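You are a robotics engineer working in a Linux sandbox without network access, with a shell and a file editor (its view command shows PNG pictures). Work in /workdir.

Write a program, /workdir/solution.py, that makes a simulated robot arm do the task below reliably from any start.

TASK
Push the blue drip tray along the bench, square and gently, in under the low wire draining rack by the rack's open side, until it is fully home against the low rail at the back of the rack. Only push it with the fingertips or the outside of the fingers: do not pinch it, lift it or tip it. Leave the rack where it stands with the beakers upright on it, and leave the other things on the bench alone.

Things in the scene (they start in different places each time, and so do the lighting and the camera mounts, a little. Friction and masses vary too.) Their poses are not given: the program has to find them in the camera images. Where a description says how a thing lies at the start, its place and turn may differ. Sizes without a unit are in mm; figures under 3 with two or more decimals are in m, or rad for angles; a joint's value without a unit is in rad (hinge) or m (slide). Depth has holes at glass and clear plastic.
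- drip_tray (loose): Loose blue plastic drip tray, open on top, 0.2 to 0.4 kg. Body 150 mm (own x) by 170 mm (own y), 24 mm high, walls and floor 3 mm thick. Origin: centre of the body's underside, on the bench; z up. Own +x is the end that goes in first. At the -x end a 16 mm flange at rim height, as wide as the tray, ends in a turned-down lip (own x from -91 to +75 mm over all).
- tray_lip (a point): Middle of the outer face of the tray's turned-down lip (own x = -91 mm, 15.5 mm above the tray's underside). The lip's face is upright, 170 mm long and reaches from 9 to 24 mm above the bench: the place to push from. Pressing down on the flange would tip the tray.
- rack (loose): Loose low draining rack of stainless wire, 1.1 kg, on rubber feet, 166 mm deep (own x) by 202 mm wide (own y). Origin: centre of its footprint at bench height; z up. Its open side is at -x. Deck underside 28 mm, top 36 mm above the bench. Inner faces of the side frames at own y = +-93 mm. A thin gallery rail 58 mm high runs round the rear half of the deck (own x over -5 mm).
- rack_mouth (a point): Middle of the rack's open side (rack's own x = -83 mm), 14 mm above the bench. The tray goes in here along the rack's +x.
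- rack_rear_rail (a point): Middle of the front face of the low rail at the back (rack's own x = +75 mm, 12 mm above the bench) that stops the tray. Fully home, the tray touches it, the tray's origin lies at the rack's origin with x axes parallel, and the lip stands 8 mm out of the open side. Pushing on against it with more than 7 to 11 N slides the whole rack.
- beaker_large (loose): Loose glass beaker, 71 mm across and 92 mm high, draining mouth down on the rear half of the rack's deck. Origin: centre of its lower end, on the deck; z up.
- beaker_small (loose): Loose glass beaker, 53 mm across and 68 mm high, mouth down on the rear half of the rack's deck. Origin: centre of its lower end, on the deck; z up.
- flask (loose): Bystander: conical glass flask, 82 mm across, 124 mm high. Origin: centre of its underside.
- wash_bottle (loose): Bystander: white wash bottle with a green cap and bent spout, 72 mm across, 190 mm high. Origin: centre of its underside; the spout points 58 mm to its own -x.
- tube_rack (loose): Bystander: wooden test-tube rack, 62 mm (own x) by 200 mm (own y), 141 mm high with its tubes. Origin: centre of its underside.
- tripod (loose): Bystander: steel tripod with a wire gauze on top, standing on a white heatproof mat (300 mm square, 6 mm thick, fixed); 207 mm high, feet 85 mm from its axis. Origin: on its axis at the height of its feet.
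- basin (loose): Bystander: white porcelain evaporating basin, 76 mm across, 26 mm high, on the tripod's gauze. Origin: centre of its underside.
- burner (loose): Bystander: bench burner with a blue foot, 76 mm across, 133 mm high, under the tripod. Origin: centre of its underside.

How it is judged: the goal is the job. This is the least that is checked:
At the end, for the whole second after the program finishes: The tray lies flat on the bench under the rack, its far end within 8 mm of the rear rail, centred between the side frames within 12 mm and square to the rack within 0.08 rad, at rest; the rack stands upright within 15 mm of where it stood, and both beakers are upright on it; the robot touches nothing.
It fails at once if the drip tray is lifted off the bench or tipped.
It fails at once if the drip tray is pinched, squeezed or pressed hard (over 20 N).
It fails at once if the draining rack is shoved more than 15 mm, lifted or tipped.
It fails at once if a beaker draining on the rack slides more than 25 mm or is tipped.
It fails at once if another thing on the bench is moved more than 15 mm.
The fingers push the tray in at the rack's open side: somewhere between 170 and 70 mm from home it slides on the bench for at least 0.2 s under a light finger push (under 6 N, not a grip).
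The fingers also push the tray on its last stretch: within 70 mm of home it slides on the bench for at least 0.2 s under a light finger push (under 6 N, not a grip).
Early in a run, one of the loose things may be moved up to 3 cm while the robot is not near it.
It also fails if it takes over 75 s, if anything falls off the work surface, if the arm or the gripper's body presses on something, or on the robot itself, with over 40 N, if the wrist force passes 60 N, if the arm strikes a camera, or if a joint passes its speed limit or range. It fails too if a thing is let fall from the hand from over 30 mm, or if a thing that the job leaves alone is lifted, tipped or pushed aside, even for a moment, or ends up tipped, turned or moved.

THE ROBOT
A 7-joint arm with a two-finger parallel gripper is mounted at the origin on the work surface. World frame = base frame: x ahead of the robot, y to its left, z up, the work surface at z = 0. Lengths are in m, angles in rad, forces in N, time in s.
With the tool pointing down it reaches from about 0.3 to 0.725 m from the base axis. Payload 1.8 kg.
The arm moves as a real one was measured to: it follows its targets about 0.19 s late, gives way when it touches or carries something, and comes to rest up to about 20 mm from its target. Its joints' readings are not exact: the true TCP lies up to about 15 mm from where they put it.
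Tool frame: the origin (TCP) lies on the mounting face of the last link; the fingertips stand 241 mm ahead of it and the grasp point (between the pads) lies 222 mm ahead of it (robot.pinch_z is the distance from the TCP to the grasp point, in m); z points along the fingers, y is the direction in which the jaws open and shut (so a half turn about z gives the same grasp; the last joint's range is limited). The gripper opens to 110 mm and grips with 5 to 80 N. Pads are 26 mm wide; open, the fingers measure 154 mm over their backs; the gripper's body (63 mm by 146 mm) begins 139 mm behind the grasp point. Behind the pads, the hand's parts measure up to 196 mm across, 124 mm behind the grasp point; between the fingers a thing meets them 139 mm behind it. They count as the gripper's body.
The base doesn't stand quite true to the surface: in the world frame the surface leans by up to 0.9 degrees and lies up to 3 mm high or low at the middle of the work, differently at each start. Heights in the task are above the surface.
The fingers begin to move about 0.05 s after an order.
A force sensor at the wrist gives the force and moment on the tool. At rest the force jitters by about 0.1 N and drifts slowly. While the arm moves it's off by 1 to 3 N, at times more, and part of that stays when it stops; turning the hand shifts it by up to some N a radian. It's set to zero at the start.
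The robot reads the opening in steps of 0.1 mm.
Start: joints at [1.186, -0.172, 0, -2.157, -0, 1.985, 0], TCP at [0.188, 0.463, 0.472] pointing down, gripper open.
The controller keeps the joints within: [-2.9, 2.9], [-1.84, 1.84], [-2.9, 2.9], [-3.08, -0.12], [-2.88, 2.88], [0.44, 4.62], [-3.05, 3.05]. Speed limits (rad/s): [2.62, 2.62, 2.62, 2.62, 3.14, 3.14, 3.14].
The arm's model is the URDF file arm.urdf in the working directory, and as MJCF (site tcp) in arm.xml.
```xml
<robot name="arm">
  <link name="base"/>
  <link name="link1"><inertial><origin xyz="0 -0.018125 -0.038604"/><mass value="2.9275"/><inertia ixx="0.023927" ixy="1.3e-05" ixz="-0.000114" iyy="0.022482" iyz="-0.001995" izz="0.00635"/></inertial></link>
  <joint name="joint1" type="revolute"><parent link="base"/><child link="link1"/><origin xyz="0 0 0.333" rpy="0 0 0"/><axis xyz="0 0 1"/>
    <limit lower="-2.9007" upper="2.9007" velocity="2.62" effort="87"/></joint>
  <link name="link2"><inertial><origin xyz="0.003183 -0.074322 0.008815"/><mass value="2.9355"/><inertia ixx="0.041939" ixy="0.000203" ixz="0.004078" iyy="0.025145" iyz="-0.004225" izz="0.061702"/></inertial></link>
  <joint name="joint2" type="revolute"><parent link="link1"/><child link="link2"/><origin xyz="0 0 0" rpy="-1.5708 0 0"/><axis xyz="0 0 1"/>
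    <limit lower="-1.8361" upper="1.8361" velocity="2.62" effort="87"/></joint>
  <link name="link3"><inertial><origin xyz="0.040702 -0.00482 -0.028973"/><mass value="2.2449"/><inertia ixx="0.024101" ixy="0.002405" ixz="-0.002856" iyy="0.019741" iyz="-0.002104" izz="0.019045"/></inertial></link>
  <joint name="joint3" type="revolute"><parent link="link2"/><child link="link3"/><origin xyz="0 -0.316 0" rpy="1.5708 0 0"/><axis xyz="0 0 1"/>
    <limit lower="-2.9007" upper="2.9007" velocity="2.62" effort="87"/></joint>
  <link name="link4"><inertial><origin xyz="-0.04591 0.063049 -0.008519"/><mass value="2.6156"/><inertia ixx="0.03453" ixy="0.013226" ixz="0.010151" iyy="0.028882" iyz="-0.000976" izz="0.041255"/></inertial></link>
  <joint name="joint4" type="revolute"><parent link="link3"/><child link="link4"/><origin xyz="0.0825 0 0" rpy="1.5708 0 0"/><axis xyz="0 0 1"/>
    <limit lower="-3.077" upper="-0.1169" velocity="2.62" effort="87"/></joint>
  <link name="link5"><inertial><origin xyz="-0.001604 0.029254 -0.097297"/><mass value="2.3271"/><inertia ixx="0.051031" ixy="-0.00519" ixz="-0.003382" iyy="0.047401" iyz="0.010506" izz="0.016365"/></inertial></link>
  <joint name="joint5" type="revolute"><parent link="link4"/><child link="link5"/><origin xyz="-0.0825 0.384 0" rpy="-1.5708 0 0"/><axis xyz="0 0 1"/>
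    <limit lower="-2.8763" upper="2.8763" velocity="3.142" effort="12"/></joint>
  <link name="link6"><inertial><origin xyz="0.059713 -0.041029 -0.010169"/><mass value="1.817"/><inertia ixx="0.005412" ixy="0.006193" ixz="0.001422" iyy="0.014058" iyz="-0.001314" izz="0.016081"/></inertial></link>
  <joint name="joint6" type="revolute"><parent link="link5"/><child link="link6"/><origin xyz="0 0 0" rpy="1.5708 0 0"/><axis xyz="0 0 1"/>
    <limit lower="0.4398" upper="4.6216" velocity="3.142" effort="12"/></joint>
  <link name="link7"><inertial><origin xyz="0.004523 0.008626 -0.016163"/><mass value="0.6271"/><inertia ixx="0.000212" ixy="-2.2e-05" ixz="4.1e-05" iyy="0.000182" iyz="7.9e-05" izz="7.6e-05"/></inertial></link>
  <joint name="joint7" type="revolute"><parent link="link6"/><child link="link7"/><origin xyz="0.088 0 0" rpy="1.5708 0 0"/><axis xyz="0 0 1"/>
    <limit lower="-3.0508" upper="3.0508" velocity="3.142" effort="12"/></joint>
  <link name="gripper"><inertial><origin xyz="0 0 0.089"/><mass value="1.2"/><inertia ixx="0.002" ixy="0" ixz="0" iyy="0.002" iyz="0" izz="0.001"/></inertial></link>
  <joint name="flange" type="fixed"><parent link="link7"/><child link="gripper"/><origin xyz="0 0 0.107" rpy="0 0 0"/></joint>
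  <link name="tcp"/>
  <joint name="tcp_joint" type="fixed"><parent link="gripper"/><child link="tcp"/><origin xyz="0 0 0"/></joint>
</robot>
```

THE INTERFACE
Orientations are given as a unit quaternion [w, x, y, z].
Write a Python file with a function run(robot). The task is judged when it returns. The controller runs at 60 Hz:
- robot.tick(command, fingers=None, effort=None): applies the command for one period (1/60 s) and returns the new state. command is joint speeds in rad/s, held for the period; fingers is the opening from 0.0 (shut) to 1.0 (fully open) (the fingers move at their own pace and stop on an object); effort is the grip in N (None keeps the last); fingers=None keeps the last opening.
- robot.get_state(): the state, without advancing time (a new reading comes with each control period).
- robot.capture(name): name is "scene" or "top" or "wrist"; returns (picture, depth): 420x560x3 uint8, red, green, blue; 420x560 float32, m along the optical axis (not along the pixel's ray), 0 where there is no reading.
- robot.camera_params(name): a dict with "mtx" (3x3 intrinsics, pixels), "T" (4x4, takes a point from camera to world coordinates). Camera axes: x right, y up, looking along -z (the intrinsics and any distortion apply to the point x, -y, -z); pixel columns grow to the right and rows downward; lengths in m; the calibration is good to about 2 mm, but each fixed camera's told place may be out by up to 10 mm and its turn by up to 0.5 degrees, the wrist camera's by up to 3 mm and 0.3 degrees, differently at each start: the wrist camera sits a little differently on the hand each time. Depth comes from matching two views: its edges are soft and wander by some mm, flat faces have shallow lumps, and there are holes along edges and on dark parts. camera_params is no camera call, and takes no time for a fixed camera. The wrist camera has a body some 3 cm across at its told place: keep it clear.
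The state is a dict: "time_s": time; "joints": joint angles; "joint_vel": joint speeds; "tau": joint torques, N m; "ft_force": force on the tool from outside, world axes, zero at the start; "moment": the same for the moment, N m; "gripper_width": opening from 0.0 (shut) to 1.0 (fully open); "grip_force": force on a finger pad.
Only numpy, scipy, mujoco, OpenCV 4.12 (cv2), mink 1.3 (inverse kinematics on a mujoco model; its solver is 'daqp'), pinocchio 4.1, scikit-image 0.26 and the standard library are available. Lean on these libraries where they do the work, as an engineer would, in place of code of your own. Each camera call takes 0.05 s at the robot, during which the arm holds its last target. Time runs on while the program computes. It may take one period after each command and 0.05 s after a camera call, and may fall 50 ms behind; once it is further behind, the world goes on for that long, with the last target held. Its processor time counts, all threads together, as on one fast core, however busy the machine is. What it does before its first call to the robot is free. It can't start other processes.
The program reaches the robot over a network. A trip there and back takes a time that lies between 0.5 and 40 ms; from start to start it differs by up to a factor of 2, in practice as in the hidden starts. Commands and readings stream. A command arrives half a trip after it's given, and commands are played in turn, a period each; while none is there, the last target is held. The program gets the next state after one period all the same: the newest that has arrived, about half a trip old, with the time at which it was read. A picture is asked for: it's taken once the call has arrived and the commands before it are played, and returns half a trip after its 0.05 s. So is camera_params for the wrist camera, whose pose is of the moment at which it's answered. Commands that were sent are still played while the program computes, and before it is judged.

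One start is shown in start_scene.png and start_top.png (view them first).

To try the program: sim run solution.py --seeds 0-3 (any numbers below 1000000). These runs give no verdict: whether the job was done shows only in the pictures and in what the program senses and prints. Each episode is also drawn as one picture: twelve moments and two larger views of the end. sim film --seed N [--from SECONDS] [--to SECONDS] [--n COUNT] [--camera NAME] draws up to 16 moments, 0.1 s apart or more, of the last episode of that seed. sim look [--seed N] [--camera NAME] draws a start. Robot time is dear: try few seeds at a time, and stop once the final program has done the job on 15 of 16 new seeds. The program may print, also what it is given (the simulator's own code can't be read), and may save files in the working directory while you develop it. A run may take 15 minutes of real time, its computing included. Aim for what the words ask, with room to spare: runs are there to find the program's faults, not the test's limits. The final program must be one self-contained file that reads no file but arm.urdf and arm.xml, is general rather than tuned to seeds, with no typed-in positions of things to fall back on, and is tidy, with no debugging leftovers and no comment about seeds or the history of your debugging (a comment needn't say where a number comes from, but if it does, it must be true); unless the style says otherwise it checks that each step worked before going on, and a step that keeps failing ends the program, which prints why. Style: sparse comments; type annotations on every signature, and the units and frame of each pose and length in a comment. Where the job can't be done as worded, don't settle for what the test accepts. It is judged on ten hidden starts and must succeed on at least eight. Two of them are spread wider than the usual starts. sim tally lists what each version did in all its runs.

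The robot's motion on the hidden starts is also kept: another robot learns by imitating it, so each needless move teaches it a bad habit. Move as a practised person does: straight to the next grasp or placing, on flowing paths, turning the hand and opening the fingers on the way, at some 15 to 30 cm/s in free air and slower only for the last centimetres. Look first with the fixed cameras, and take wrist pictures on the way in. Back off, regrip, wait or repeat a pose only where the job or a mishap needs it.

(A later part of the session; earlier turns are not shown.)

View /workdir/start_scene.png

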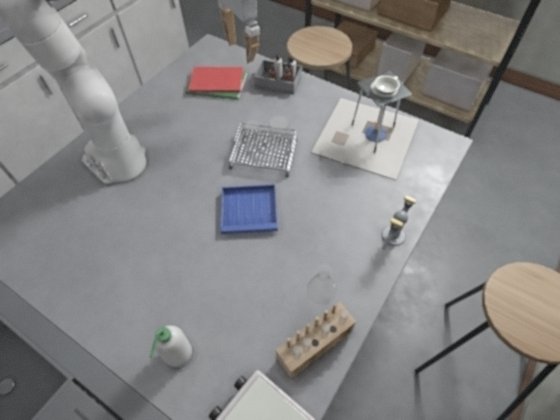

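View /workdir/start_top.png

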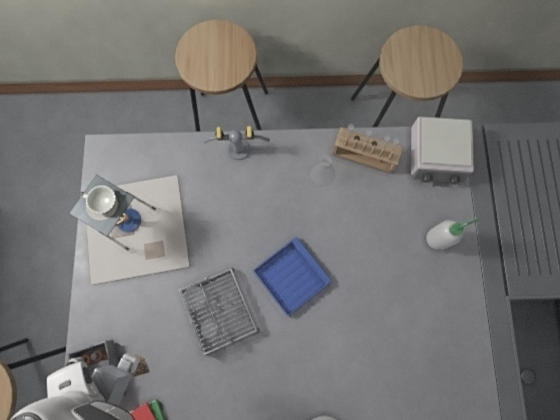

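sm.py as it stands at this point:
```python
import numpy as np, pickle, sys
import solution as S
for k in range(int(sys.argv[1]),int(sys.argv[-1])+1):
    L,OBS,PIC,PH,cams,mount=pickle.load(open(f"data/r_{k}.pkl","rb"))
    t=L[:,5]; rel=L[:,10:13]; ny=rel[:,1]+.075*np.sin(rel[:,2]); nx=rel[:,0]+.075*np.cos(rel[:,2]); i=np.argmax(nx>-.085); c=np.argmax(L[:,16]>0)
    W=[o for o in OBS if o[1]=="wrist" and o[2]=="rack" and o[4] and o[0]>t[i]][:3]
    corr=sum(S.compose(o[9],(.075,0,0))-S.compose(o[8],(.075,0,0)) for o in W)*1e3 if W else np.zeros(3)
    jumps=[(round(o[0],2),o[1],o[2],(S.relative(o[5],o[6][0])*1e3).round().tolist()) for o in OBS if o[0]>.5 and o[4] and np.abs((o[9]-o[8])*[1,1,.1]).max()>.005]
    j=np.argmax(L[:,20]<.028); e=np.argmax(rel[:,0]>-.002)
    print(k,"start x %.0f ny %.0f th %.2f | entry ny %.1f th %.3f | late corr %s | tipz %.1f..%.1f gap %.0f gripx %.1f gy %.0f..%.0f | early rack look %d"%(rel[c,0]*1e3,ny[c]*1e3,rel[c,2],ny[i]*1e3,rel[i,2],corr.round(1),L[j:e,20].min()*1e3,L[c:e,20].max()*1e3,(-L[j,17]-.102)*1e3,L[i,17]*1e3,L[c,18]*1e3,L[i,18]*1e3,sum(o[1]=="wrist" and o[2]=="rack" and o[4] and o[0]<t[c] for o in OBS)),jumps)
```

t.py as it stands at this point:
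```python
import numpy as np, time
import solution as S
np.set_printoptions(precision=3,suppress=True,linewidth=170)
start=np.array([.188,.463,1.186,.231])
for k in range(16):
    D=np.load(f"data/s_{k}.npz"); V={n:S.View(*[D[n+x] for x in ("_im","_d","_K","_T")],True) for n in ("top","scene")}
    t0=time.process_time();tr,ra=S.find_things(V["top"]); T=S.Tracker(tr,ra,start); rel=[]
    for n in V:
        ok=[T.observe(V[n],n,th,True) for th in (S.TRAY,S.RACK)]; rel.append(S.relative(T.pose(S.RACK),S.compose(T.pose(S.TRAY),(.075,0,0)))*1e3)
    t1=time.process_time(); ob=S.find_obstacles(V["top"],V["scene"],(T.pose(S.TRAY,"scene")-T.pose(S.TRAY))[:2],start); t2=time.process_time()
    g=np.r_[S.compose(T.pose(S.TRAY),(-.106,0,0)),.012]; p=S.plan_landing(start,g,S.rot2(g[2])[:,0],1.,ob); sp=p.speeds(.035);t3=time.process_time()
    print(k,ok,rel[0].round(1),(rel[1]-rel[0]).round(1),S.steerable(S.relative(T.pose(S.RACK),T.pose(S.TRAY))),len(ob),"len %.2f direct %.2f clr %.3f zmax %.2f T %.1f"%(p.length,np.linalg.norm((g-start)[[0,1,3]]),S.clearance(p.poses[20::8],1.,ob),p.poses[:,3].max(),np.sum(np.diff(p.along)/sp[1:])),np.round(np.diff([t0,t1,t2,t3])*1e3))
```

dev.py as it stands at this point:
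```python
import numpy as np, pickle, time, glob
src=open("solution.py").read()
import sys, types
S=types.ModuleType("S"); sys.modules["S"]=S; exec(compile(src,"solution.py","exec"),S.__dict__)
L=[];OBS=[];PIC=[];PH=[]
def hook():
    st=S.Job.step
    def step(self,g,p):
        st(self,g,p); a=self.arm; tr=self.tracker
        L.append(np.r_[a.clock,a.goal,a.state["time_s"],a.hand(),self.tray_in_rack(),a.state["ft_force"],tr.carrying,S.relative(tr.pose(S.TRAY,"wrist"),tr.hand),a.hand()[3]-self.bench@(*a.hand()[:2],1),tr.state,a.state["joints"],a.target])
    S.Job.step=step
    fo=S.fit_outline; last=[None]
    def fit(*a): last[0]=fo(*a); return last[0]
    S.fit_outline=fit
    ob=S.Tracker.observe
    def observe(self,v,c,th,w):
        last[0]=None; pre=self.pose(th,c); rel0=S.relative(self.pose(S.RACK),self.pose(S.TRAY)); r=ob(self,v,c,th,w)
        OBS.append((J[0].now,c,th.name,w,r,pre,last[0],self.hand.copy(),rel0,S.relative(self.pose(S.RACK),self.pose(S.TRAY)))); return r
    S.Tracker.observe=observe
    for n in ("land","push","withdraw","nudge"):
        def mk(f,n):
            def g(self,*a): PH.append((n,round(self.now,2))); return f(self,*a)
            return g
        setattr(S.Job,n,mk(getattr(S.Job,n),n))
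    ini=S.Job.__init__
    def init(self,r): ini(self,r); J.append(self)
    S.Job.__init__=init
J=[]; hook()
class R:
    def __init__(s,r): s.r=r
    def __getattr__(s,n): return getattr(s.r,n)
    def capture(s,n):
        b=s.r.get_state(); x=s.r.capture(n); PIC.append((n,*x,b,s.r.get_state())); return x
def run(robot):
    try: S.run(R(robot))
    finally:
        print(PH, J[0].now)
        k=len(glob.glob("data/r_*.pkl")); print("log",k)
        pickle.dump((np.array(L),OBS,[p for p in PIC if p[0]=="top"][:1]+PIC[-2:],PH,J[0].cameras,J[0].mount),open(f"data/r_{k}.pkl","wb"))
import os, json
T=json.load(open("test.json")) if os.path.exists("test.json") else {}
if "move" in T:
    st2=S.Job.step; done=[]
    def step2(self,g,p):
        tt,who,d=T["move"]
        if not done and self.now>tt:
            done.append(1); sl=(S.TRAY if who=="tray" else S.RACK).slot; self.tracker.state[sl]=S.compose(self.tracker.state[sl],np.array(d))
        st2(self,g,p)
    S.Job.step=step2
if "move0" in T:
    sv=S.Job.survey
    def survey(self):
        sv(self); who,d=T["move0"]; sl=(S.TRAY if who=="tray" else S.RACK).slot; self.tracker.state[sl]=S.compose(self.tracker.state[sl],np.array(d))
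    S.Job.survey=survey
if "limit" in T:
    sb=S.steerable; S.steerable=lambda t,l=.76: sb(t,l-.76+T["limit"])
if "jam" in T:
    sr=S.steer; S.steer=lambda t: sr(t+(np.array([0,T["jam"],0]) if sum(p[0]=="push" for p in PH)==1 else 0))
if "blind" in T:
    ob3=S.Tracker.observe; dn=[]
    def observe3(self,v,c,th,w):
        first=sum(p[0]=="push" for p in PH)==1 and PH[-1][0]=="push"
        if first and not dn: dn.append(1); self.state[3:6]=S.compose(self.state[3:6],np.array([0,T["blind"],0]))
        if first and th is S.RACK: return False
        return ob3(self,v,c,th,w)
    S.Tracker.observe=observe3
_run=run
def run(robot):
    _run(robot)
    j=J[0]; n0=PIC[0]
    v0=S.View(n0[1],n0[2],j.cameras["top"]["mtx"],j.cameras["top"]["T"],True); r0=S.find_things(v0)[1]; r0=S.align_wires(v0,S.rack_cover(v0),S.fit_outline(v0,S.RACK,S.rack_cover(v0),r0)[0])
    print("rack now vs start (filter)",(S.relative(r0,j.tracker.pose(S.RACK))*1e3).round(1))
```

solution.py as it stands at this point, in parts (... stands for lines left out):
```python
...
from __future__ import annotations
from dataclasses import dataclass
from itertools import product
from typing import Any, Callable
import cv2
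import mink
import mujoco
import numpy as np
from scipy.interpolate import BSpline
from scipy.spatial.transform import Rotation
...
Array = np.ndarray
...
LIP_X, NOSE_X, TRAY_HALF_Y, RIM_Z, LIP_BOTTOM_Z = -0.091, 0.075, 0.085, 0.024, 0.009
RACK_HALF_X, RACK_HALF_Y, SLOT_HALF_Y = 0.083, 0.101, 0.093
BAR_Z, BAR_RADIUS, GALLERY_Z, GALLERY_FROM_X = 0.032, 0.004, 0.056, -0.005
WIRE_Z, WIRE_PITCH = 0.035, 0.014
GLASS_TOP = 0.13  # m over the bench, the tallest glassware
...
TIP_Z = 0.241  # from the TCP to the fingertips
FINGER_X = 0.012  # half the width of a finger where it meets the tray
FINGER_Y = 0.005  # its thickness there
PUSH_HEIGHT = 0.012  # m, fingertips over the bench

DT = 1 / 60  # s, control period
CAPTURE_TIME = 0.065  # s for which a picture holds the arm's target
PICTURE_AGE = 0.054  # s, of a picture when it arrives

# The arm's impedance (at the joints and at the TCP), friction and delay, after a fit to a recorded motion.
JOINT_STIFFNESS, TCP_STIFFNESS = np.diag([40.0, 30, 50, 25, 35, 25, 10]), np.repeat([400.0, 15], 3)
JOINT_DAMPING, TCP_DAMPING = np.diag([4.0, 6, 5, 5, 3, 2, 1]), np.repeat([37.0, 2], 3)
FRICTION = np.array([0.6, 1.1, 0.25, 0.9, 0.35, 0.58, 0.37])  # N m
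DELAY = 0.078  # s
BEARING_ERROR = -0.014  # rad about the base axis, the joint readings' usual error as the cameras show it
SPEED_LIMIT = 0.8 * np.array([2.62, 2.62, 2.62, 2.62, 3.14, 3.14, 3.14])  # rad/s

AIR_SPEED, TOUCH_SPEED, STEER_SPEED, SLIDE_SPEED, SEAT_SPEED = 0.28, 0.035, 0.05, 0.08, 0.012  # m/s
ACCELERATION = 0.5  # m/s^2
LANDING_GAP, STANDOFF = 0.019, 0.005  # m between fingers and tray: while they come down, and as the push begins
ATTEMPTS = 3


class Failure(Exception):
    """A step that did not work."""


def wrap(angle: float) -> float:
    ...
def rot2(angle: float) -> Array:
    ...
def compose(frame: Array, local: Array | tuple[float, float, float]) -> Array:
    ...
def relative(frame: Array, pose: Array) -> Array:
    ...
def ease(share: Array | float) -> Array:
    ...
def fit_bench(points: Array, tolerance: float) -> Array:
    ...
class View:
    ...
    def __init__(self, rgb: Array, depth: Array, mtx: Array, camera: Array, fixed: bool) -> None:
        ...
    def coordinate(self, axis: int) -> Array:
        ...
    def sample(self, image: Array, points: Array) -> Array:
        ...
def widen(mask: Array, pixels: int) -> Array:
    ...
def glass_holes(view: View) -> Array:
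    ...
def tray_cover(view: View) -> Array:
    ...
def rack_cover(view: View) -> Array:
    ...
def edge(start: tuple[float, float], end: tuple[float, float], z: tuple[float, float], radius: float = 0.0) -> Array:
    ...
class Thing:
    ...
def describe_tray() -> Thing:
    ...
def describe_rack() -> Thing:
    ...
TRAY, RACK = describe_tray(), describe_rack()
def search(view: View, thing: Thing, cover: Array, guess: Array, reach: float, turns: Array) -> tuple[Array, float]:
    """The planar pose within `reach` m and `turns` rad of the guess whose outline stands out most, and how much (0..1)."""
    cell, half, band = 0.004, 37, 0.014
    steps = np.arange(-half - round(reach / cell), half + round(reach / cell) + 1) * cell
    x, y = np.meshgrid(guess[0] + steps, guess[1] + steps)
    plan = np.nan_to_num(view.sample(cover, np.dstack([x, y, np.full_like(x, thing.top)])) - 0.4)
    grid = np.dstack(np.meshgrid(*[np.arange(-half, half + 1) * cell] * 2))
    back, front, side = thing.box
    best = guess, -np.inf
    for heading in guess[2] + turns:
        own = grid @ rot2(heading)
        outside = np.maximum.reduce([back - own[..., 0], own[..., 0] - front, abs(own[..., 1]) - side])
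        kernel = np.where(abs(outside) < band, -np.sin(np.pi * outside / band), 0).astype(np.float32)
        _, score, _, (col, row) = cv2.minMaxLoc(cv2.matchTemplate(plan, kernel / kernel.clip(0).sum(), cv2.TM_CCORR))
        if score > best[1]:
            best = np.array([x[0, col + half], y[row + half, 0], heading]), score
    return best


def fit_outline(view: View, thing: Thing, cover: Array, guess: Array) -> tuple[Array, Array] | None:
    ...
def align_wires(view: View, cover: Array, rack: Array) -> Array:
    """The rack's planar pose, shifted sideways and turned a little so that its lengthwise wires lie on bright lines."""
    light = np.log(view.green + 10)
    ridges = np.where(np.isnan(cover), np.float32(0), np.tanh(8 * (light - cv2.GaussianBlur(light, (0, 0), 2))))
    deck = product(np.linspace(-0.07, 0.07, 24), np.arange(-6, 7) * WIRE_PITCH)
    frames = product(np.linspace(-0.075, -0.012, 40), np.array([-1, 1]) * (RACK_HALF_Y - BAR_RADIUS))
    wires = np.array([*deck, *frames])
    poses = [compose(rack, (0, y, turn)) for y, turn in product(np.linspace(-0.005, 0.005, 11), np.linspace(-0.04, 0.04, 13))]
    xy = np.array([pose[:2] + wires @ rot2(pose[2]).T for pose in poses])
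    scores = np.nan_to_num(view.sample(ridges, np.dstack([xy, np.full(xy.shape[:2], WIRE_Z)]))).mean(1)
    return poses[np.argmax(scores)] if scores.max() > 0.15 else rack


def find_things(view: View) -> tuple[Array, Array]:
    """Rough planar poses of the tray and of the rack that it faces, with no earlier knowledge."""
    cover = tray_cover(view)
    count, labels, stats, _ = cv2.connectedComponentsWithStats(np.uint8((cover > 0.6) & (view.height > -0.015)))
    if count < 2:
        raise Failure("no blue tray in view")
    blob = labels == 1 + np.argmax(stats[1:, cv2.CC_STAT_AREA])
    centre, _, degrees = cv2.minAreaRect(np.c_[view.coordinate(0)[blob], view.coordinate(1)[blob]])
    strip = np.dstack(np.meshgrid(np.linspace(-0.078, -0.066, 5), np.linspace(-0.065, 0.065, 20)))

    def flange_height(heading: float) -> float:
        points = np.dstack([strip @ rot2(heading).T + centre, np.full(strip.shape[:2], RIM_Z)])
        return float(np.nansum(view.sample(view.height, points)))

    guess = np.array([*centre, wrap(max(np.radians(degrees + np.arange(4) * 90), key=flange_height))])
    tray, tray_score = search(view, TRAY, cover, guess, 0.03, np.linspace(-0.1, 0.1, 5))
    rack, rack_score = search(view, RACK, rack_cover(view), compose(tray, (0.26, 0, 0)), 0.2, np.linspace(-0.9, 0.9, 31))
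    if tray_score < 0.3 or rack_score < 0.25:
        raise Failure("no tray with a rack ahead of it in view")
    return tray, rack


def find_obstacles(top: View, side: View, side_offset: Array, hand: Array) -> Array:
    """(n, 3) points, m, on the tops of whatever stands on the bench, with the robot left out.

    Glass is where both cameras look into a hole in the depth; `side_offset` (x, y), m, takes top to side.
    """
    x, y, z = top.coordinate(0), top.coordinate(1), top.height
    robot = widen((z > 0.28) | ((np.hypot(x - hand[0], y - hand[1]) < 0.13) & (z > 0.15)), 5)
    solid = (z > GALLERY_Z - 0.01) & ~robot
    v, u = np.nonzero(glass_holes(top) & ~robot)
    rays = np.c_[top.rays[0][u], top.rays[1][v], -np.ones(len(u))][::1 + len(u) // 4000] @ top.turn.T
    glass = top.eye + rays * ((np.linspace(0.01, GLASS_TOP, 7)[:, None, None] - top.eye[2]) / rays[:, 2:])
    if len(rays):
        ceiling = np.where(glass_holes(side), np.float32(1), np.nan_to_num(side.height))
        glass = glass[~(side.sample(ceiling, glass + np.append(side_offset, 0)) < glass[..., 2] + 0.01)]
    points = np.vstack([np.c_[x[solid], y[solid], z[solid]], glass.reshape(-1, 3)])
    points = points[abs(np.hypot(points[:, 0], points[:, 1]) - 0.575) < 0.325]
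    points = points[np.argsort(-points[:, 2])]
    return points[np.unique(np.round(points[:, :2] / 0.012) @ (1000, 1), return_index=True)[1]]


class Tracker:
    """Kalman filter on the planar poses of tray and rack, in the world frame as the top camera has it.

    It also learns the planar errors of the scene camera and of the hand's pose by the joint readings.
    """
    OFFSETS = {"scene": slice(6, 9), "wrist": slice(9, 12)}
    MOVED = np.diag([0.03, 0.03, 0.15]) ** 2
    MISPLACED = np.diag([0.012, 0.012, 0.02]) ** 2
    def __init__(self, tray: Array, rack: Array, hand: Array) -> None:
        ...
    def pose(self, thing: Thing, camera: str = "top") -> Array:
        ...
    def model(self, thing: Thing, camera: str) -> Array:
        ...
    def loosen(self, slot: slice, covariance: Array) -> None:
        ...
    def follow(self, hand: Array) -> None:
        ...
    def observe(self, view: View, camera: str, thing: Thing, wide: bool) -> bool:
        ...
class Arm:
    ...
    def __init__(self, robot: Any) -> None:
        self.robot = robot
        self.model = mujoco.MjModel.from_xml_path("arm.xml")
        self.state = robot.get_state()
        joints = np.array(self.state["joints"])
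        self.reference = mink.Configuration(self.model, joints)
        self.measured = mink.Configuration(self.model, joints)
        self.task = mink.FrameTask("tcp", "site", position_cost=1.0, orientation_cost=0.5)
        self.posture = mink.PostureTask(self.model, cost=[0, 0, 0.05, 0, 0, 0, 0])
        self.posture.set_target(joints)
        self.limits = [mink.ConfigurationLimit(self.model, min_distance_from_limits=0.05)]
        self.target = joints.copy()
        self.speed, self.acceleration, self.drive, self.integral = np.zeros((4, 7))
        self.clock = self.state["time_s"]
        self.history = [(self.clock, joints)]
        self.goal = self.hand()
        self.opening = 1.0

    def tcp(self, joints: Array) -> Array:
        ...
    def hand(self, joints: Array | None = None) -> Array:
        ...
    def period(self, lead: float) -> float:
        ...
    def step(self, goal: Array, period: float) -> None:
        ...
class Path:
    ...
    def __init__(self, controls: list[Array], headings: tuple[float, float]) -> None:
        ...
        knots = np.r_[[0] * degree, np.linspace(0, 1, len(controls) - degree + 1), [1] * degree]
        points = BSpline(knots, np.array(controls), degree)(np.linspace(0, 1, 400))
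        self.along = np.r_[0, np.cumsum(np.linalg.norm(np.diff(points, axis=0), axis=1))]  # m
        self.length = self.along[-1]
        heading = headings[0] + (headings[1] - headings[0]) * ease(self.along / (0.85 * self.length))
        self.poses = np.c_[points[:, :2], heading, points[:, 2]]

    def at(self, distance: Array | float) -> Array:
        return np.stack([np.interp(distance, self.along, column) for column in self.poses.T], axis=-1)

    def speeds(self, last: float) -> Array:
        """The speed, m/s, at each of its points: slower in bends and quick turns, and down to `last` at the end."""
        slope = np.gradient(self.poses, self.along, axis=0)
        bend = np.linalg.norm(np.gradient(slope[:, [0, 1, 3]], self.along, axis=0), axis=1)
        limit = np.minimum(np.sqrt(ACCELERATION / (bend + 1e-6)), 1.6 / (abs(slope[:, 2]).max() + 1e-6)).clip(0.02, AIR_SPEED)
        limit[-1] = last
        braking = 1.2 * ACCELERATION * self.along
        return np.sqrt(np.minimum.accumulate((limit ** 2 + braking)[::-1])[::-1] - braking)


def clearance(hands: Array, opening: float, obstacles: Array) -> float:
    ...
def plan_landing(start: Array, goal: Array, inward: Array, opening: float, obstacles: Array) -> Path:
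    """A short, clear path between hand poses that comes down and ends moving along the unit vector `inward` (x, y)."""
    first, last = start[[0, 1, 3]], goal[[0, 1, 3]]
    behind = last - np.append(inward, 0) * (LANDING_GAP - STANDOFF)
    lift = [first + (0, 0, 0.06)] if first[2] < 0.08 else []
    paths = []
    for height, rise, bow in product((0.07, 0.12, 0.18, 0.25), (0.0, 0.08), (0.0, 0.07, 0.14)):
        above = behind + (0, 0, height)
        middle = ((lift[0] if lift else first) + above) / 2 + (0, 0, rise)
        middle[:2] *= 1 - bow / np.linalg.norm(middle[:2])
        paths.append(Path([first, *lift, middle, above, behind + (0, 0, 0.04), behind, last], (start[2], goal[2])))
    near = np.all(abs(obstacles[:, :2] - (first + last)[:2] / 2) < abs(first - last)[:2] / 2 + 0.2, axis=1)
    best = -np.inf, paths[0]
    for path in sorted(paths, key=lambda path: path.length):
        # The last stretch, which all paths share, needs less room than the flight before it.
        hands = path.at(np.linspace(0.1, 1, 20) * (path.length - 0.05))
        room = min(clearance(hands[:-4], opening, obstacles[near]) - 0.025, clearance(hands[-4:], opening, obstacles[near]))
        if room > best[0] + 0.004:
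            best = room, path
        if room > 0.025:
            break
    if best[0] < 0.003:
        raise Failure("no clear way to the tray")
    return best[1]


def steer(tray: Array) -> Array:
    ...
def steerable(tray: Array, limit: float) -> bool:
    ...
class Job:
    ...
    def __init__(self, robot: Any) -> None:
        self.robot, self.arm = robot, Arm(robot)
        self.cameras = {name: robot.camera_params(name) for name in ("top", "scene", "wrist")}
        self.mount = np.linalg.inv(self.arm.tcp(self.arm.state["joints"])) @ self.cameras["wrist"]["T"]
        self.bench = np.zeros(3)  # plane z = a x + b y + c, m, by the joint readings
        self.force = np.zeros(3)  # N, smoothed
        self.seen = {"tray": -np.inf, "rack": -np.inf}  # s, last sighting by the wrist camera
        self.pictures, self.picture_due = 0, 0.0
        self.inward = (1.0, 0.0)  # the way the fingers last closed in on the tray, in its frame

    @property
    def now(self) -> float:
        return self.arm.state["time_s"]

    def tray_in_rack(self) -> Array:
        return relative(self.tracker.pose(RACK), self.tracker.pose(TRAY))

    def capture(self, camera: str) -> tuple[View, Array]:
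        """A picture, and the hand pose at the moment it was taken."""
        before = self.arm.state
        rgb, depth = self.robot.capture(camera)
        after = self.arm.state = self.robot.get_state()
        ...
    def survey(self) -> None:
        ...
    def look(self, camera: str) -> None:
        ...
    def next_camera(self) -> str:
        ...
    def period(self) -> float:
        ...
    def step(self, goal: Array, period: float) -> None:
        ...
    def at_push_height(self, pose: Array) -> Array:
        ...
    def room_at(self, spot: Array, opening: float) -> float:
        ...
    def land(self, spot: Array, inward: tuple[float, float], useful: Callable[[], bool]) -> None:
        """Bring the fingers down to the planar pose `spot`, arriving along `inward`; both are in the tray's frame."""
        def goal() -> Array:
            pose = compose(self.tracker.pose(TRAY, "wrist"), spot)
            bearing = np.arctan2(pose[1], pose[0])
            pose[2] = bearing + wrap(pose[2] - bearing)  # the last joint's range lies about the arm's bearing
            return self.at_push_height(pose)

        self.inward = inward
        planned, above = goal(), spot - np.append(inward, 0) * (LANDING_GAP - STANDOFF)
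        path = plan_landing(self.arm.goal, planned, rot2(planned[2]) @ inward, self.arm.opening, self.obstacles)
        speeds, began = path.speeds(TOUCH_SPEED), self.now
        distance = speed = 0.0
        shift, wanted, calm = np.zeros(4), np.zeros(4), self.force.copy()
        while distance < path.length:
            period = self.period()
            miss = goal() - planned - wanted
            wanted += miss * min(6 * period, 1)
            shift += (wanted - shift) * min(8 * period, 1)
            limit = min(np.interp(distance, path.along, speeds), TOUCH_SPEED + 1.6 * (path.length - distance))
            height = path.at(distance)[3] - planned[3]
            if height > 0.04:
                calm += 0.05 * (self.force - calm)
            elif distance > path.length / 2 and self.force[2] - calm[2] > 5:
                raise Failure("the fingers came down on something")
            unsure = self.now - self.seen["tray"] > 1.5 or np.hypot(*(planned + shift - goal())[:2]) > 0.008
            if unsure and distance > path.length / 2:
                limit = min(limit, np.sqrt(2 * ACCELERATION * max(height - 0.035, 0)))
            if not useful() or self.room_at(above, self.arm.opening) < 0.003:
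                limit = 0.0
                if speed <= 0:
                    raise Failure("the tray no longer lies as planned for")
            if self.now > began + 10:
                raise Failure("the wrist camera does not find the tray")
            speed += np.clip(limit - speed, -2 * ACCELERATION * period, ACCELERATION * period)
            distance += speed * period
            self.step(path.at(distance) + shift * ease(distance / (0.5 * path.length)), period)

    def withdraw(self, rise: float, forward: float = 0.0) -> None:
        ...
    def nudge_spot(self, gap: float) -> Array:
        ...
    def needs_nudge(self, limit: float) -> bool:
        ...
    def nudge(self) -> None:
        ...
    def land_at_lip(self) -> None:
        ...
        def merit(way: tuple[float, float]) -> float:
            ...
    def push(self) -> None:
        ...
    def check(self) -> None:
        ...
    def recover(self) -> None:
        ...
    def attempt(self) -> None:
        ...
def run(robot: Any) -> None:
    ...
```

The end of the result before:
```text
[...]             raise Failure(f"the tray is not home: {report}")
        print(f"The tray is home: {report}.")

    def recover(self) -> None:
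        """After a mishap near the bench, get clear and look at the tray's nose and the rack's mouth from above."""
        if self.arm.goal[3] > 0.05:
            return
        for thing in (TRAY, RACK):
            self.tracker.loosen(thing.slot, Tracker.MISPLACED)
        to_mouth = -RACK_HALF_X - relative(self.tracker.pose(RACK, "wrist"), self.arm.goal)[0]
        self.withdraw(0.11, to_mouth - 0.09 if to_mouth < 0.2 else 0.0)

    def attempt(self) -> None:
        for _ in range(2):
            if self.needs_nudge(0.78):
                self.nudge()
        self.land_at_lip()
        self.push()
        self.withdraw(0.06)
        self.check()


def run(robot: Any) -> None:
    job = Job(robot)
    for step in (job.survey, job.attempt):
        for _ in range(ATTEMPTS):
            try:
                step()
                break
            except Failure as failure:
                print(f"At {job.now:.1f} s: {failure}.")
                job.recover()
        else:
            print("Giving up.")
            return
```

```bash
cd /workdir; cat > e7.py <<'E'
exec(open("ed.py").read())
rep("ATTEMPTS = 3","ATTEMPTS = 4")
rep("""        room = min(clearance(hands[:-4], opening, obstacles[near]) - 0.025, clearance(hands[-4:], opening, obstacles[near]))
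        if room > best[0] + 0.004:""","""        room = min(clearance(hands[:-4], opening, nearby) / 2, clearance(hands[-4:], opening, nearby))
        if room > best[0] + 0.003:""")
rep("    near = np.all(abs(obstacles[:, :2] - (first + last)[:2] / 2) < abs(first - last)[:2] / 2 + 0.2, axis=1)\n",
    "    nearby = obstacles[np.all(abs(obstacles - (first + last) / 2)[:, :2] < abs(first - last)[:2] / 2 + 0.2, axis=1)]\n")
rep("""        limit = np.minimum(np.sqrt(ACCELERATION / (bend + 1e-6)), 1.6 / (abs(slope[:, 2]).max() + 1e-6)).clip(0.02, AIR_SPEED)
""","""        cruise = min(AIR_SPEED, TURN_SPEED / (abs(slope[:, 2]).max() + 1e-6))
        limit = np.sqrt(ACCELERATION / (bend + 1e-6)).clip(0.02, cruise)
""")
rep("ACCELERATION = 0.5  # m/s^2\n","ACCELERATION = 0.5  # m/s^2\nTURN_SPEED = 1.6  # rad/s\n")
rep('''"""The planar pose within `reach` m and `turns` rad of the guess whose outline stands out most, and how much (0..1)."""''','''"""The planar pose within `reach` m and `turns` rad of the guess whose outline stands out most, and its score."""''')
rep("""    poses = [compose(rack, (0, y, turn)) for y, turn in product(np.linspace(-0.005, 0.005, 11), np.linspace(-0.04, 0.04, 13))]
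""","""    tries = product([0.0], np.linspace(-0.005, 0.005, 11), np.linspace(-0.04, 0.04, 13))
    poses = [compose(rack, change) for change in tries]
""")
rep("""    rack, rack_score = search(view, RACK, rack_cover(view), compose(tray, (0.26, 0, 0)), 0.2, np.linspace(-0.9, 0.9, 31))
""","""    ahead = compose(tray, (0.26, 0, 0))
    rack, rack_score = search(view, RACK, rack_cover(view), ahead, 0.2, np.linspace(-0.9, 0.9, 31))
""")
rep("""    def at(self, distance: Array | float) -> Array:
""","""    def at(self, distance: Array | float) -> Array:
        \"\"\"The hand pose `distance` m along it.\"\"\"
""")
rep("""    def tray_in_rack(self) -> Array:
""","""    def tray_in_rack(self) -> Array:
        \"\"\"The tray's planar pose in the rack's frame.\"\"\"
""")
rep("""        self.goal = self.hand()
        self.opening = 1.0
""","""        self.goal = self.hand()  # the reference's hand pose
        self.opening = 1.0  # share of the full opening
""")
rep("""        shift, wanted, calm = np.zeros(4), np.zeros(4), self.force.copy()
""","""        shift, wanted, calm = np.zeros(4), np.zeros(4), self.force.copy()  # the path shifts smoothly after its goal
""")
rep("""    MOVED = np.diag([0.03, 0.03, 0.15]) ** 2
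""","""    MOVED = np.diag([0.03, 0.03, 0.15]) ** 2  # covariances of planar poses, m and rad
""")
rep("""        self.mount = np.linalg""","""        # The wrist camera's 4x4 pose, m, in the tool frame.
        self.mount = np.linalg""")
rep("JOINT_STIFFNESS, TCP_STIFFNESS = np.diag([40.0, 30, 50, 25, 35, 25, 10]), np.repeat([400.0, 15], 3)","JOINT_STIFFNESS, TCP_STIFFNESS = np.diag([40.0, 30, 50, 25, 35, 25, 10]), np.repeat([400.0, 15], 3)")
rep("# The arm's impedance (at the joints and at the TCP), friction and delay, after a fit to a recorded motion.","# The arm's impedance (SI units, at the joints and at the TCP), friction and delay, roughly as identified.")
open("solution.py","w").write(s)
E
python e7.py; awk 'length>120{print FILENAME": "FNR": "length}' solution.py; sed -i 's/S.steerable(S.relative(T.pose(S.RACK),T.pose(S.TRAY)))/""/' t.py; python t.py | cut -c60-150 | sed -n '10,12p'; sed -i 's/lambda t,l=.76: sb(t,l-.76+T\["limit"\])/lambda t,l: sb(t,l-.78+T["limit"] if l<1 else l)/' dev.py
go(){ echo "$2" > test.json; echo "== $2"; sim run dev.py --seeds $1-$1 | grep -v -e "^1 run"; rm test.json; }
go 7 '{"limit":0.4}'; sim run dev.py --seeds 20-23 | grep -v drawn; python sm.py 13 $(($(ls data/r_* | wc -l)-1))
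```

```text
 len 0.77 direct 0.70 clr 0.017 zmax 0.23 T 3.3 [192.  20.  37.]
2 len 0.78 direct 0.71 clr 0.076 zmax 0.23 T 3.3 [213.  33.  18.]
2 len 0.40 direct 0.38 clr 0.056 zmax 0.23 T 2.8 [191.  21.  16.]
== {"limit":0.4}
seed 7: ran (15.4 s, 0.06 s of it while the program computed)
  peaks (forces smoothed over 0.04 s; joint_speed as a share of its limit): {'wrist_N': 3.67, 'joint_speed': 0.47}
  printed:
    The tray is home: -0.4 mm from the rail, 0.7 mm off centre, turned 0.004 rad.
    [('nudge', 0.13), ('land', 0.13), ('withdraw', 5.18), ('land', 5.88), ('push', 8.17), ('withdraw', 13.28)] 14.0917
    log 13
    rack now vs start (filter) [-0.3  0.3  0.4]
seed 7 drawn, picture: /workdir/pics/film_33_7.png
seed 20: ran (11.33 s, 0.06 s of it while the program computed)
  peaks (forces smoothed over 0.04 s; joint_speed as a share of its limit): {'wrist_N': 4.02, 'joint_speed': 0.47}
  printed:
    The tray is home: -0.3 mm from the rail, 0.4 mm off centre, turned 0.004 rad.
    [('land', 0.12), ('push', 4.07), ('withdraw', 9.24)] 10.025
    log 17
    rack now vs start (filter) [-0.6 -0.  -5. ]
seed 21: ran (11.26 s, 0.06 s of it while the program computed)
  peaks (forces smoothed over 0.04 s; joint_speed as a share of its limit): {'wrist_N': 3.59, 'joint_speed': 0.3}
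  printed:
    The tray is home: -0.6 mm from the rail, 1.9 mm off centre, turned -0.002 rad.
    [('land', 0.13), ('push', 3.98), ('withdraw', 9.11)] 9.9417
    log 16
    rack now vs start (filter) [-1.3  1.5  4.7]
seed 22: ran (11.11 s, 0.06 s of it while the program computed)
  peaks (forces smoothed over 0.04 s; joint_speed as a share of its limit): {'wrist_N': 4.11, 'joint_speed': 0.34}
  printed:
    The tray is home: 0.4 mm from the rail, 1.3 mm off centre, turned 0.002 rad.
    [('land', 0.13), ('push', 3.96), ('withdraw', 9.01)] 9.7917
    log 15
    rack now vs start (filter) [ 0.1 -0.7  2.2]
seed 23: ran (10.82 s, 0.06 s of it while the program computed)
  peaks (forces smoothed over 0.04 s; joint_speed as a share of its limit): {'wrist_N': 3.91, 'joint_speed': 0.46}
  printed:
    The tray is home: -0.2 mm from the rail, 0.4 mm off centre, turned -0.007 rad.
    [('land', 0.12), ('push', 3.76), ('withdraw', 8.68)] 9.5083
    log 14
    rack now vs start (filter) [ 0.9  0.5 -3.7]
4 run
13 start x -249 ny 10 th 0.15 | entry ny 0.3 th 0.019 | late corr [-1.5 -1.8  0.1] | tipz 9.4..13.5 gap -136 gripx -103.8 gy 7..7 | early rack look 1 [(4.8, 'wrist', 'tray', [-3.0, 38.0, 63.0])]
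14 start x -236 ny 6 th -0.18 | entry ny -1.7 th -0.064 | late corr [-3.2 -1.1 -2. ] | tipz 11.5..12.3 gap 21 gripx -104.5 gy 3..1 | early rack look 0 []
15 start x -244 ny 41 th 0.22 | entry ny 1.2 th -0.028 | late corr [-1.9 -0.5 -7.8] | tipz 11.0..12.5 gap 19 gripx -102.5 gy 10..7 | early rack look 2 []
16 start x -240 ny 8 th -0.25 | entry ny 2.0 th -0.055 | late corr [0.4 0.1 0.7] | tipz 10.9..12.8 gap 18 gripx -103.7 gy -1..-2 | early rack look 2 []
17 start x -246 ny 0 th 0.31 | entry ny 0.6 th 0.055 | late corr [-0.9 -1.2  2. ] | tipz 10.6..12.5 gap 22 gripx -104.8 gy 7..7 | early rack look 0 []
```

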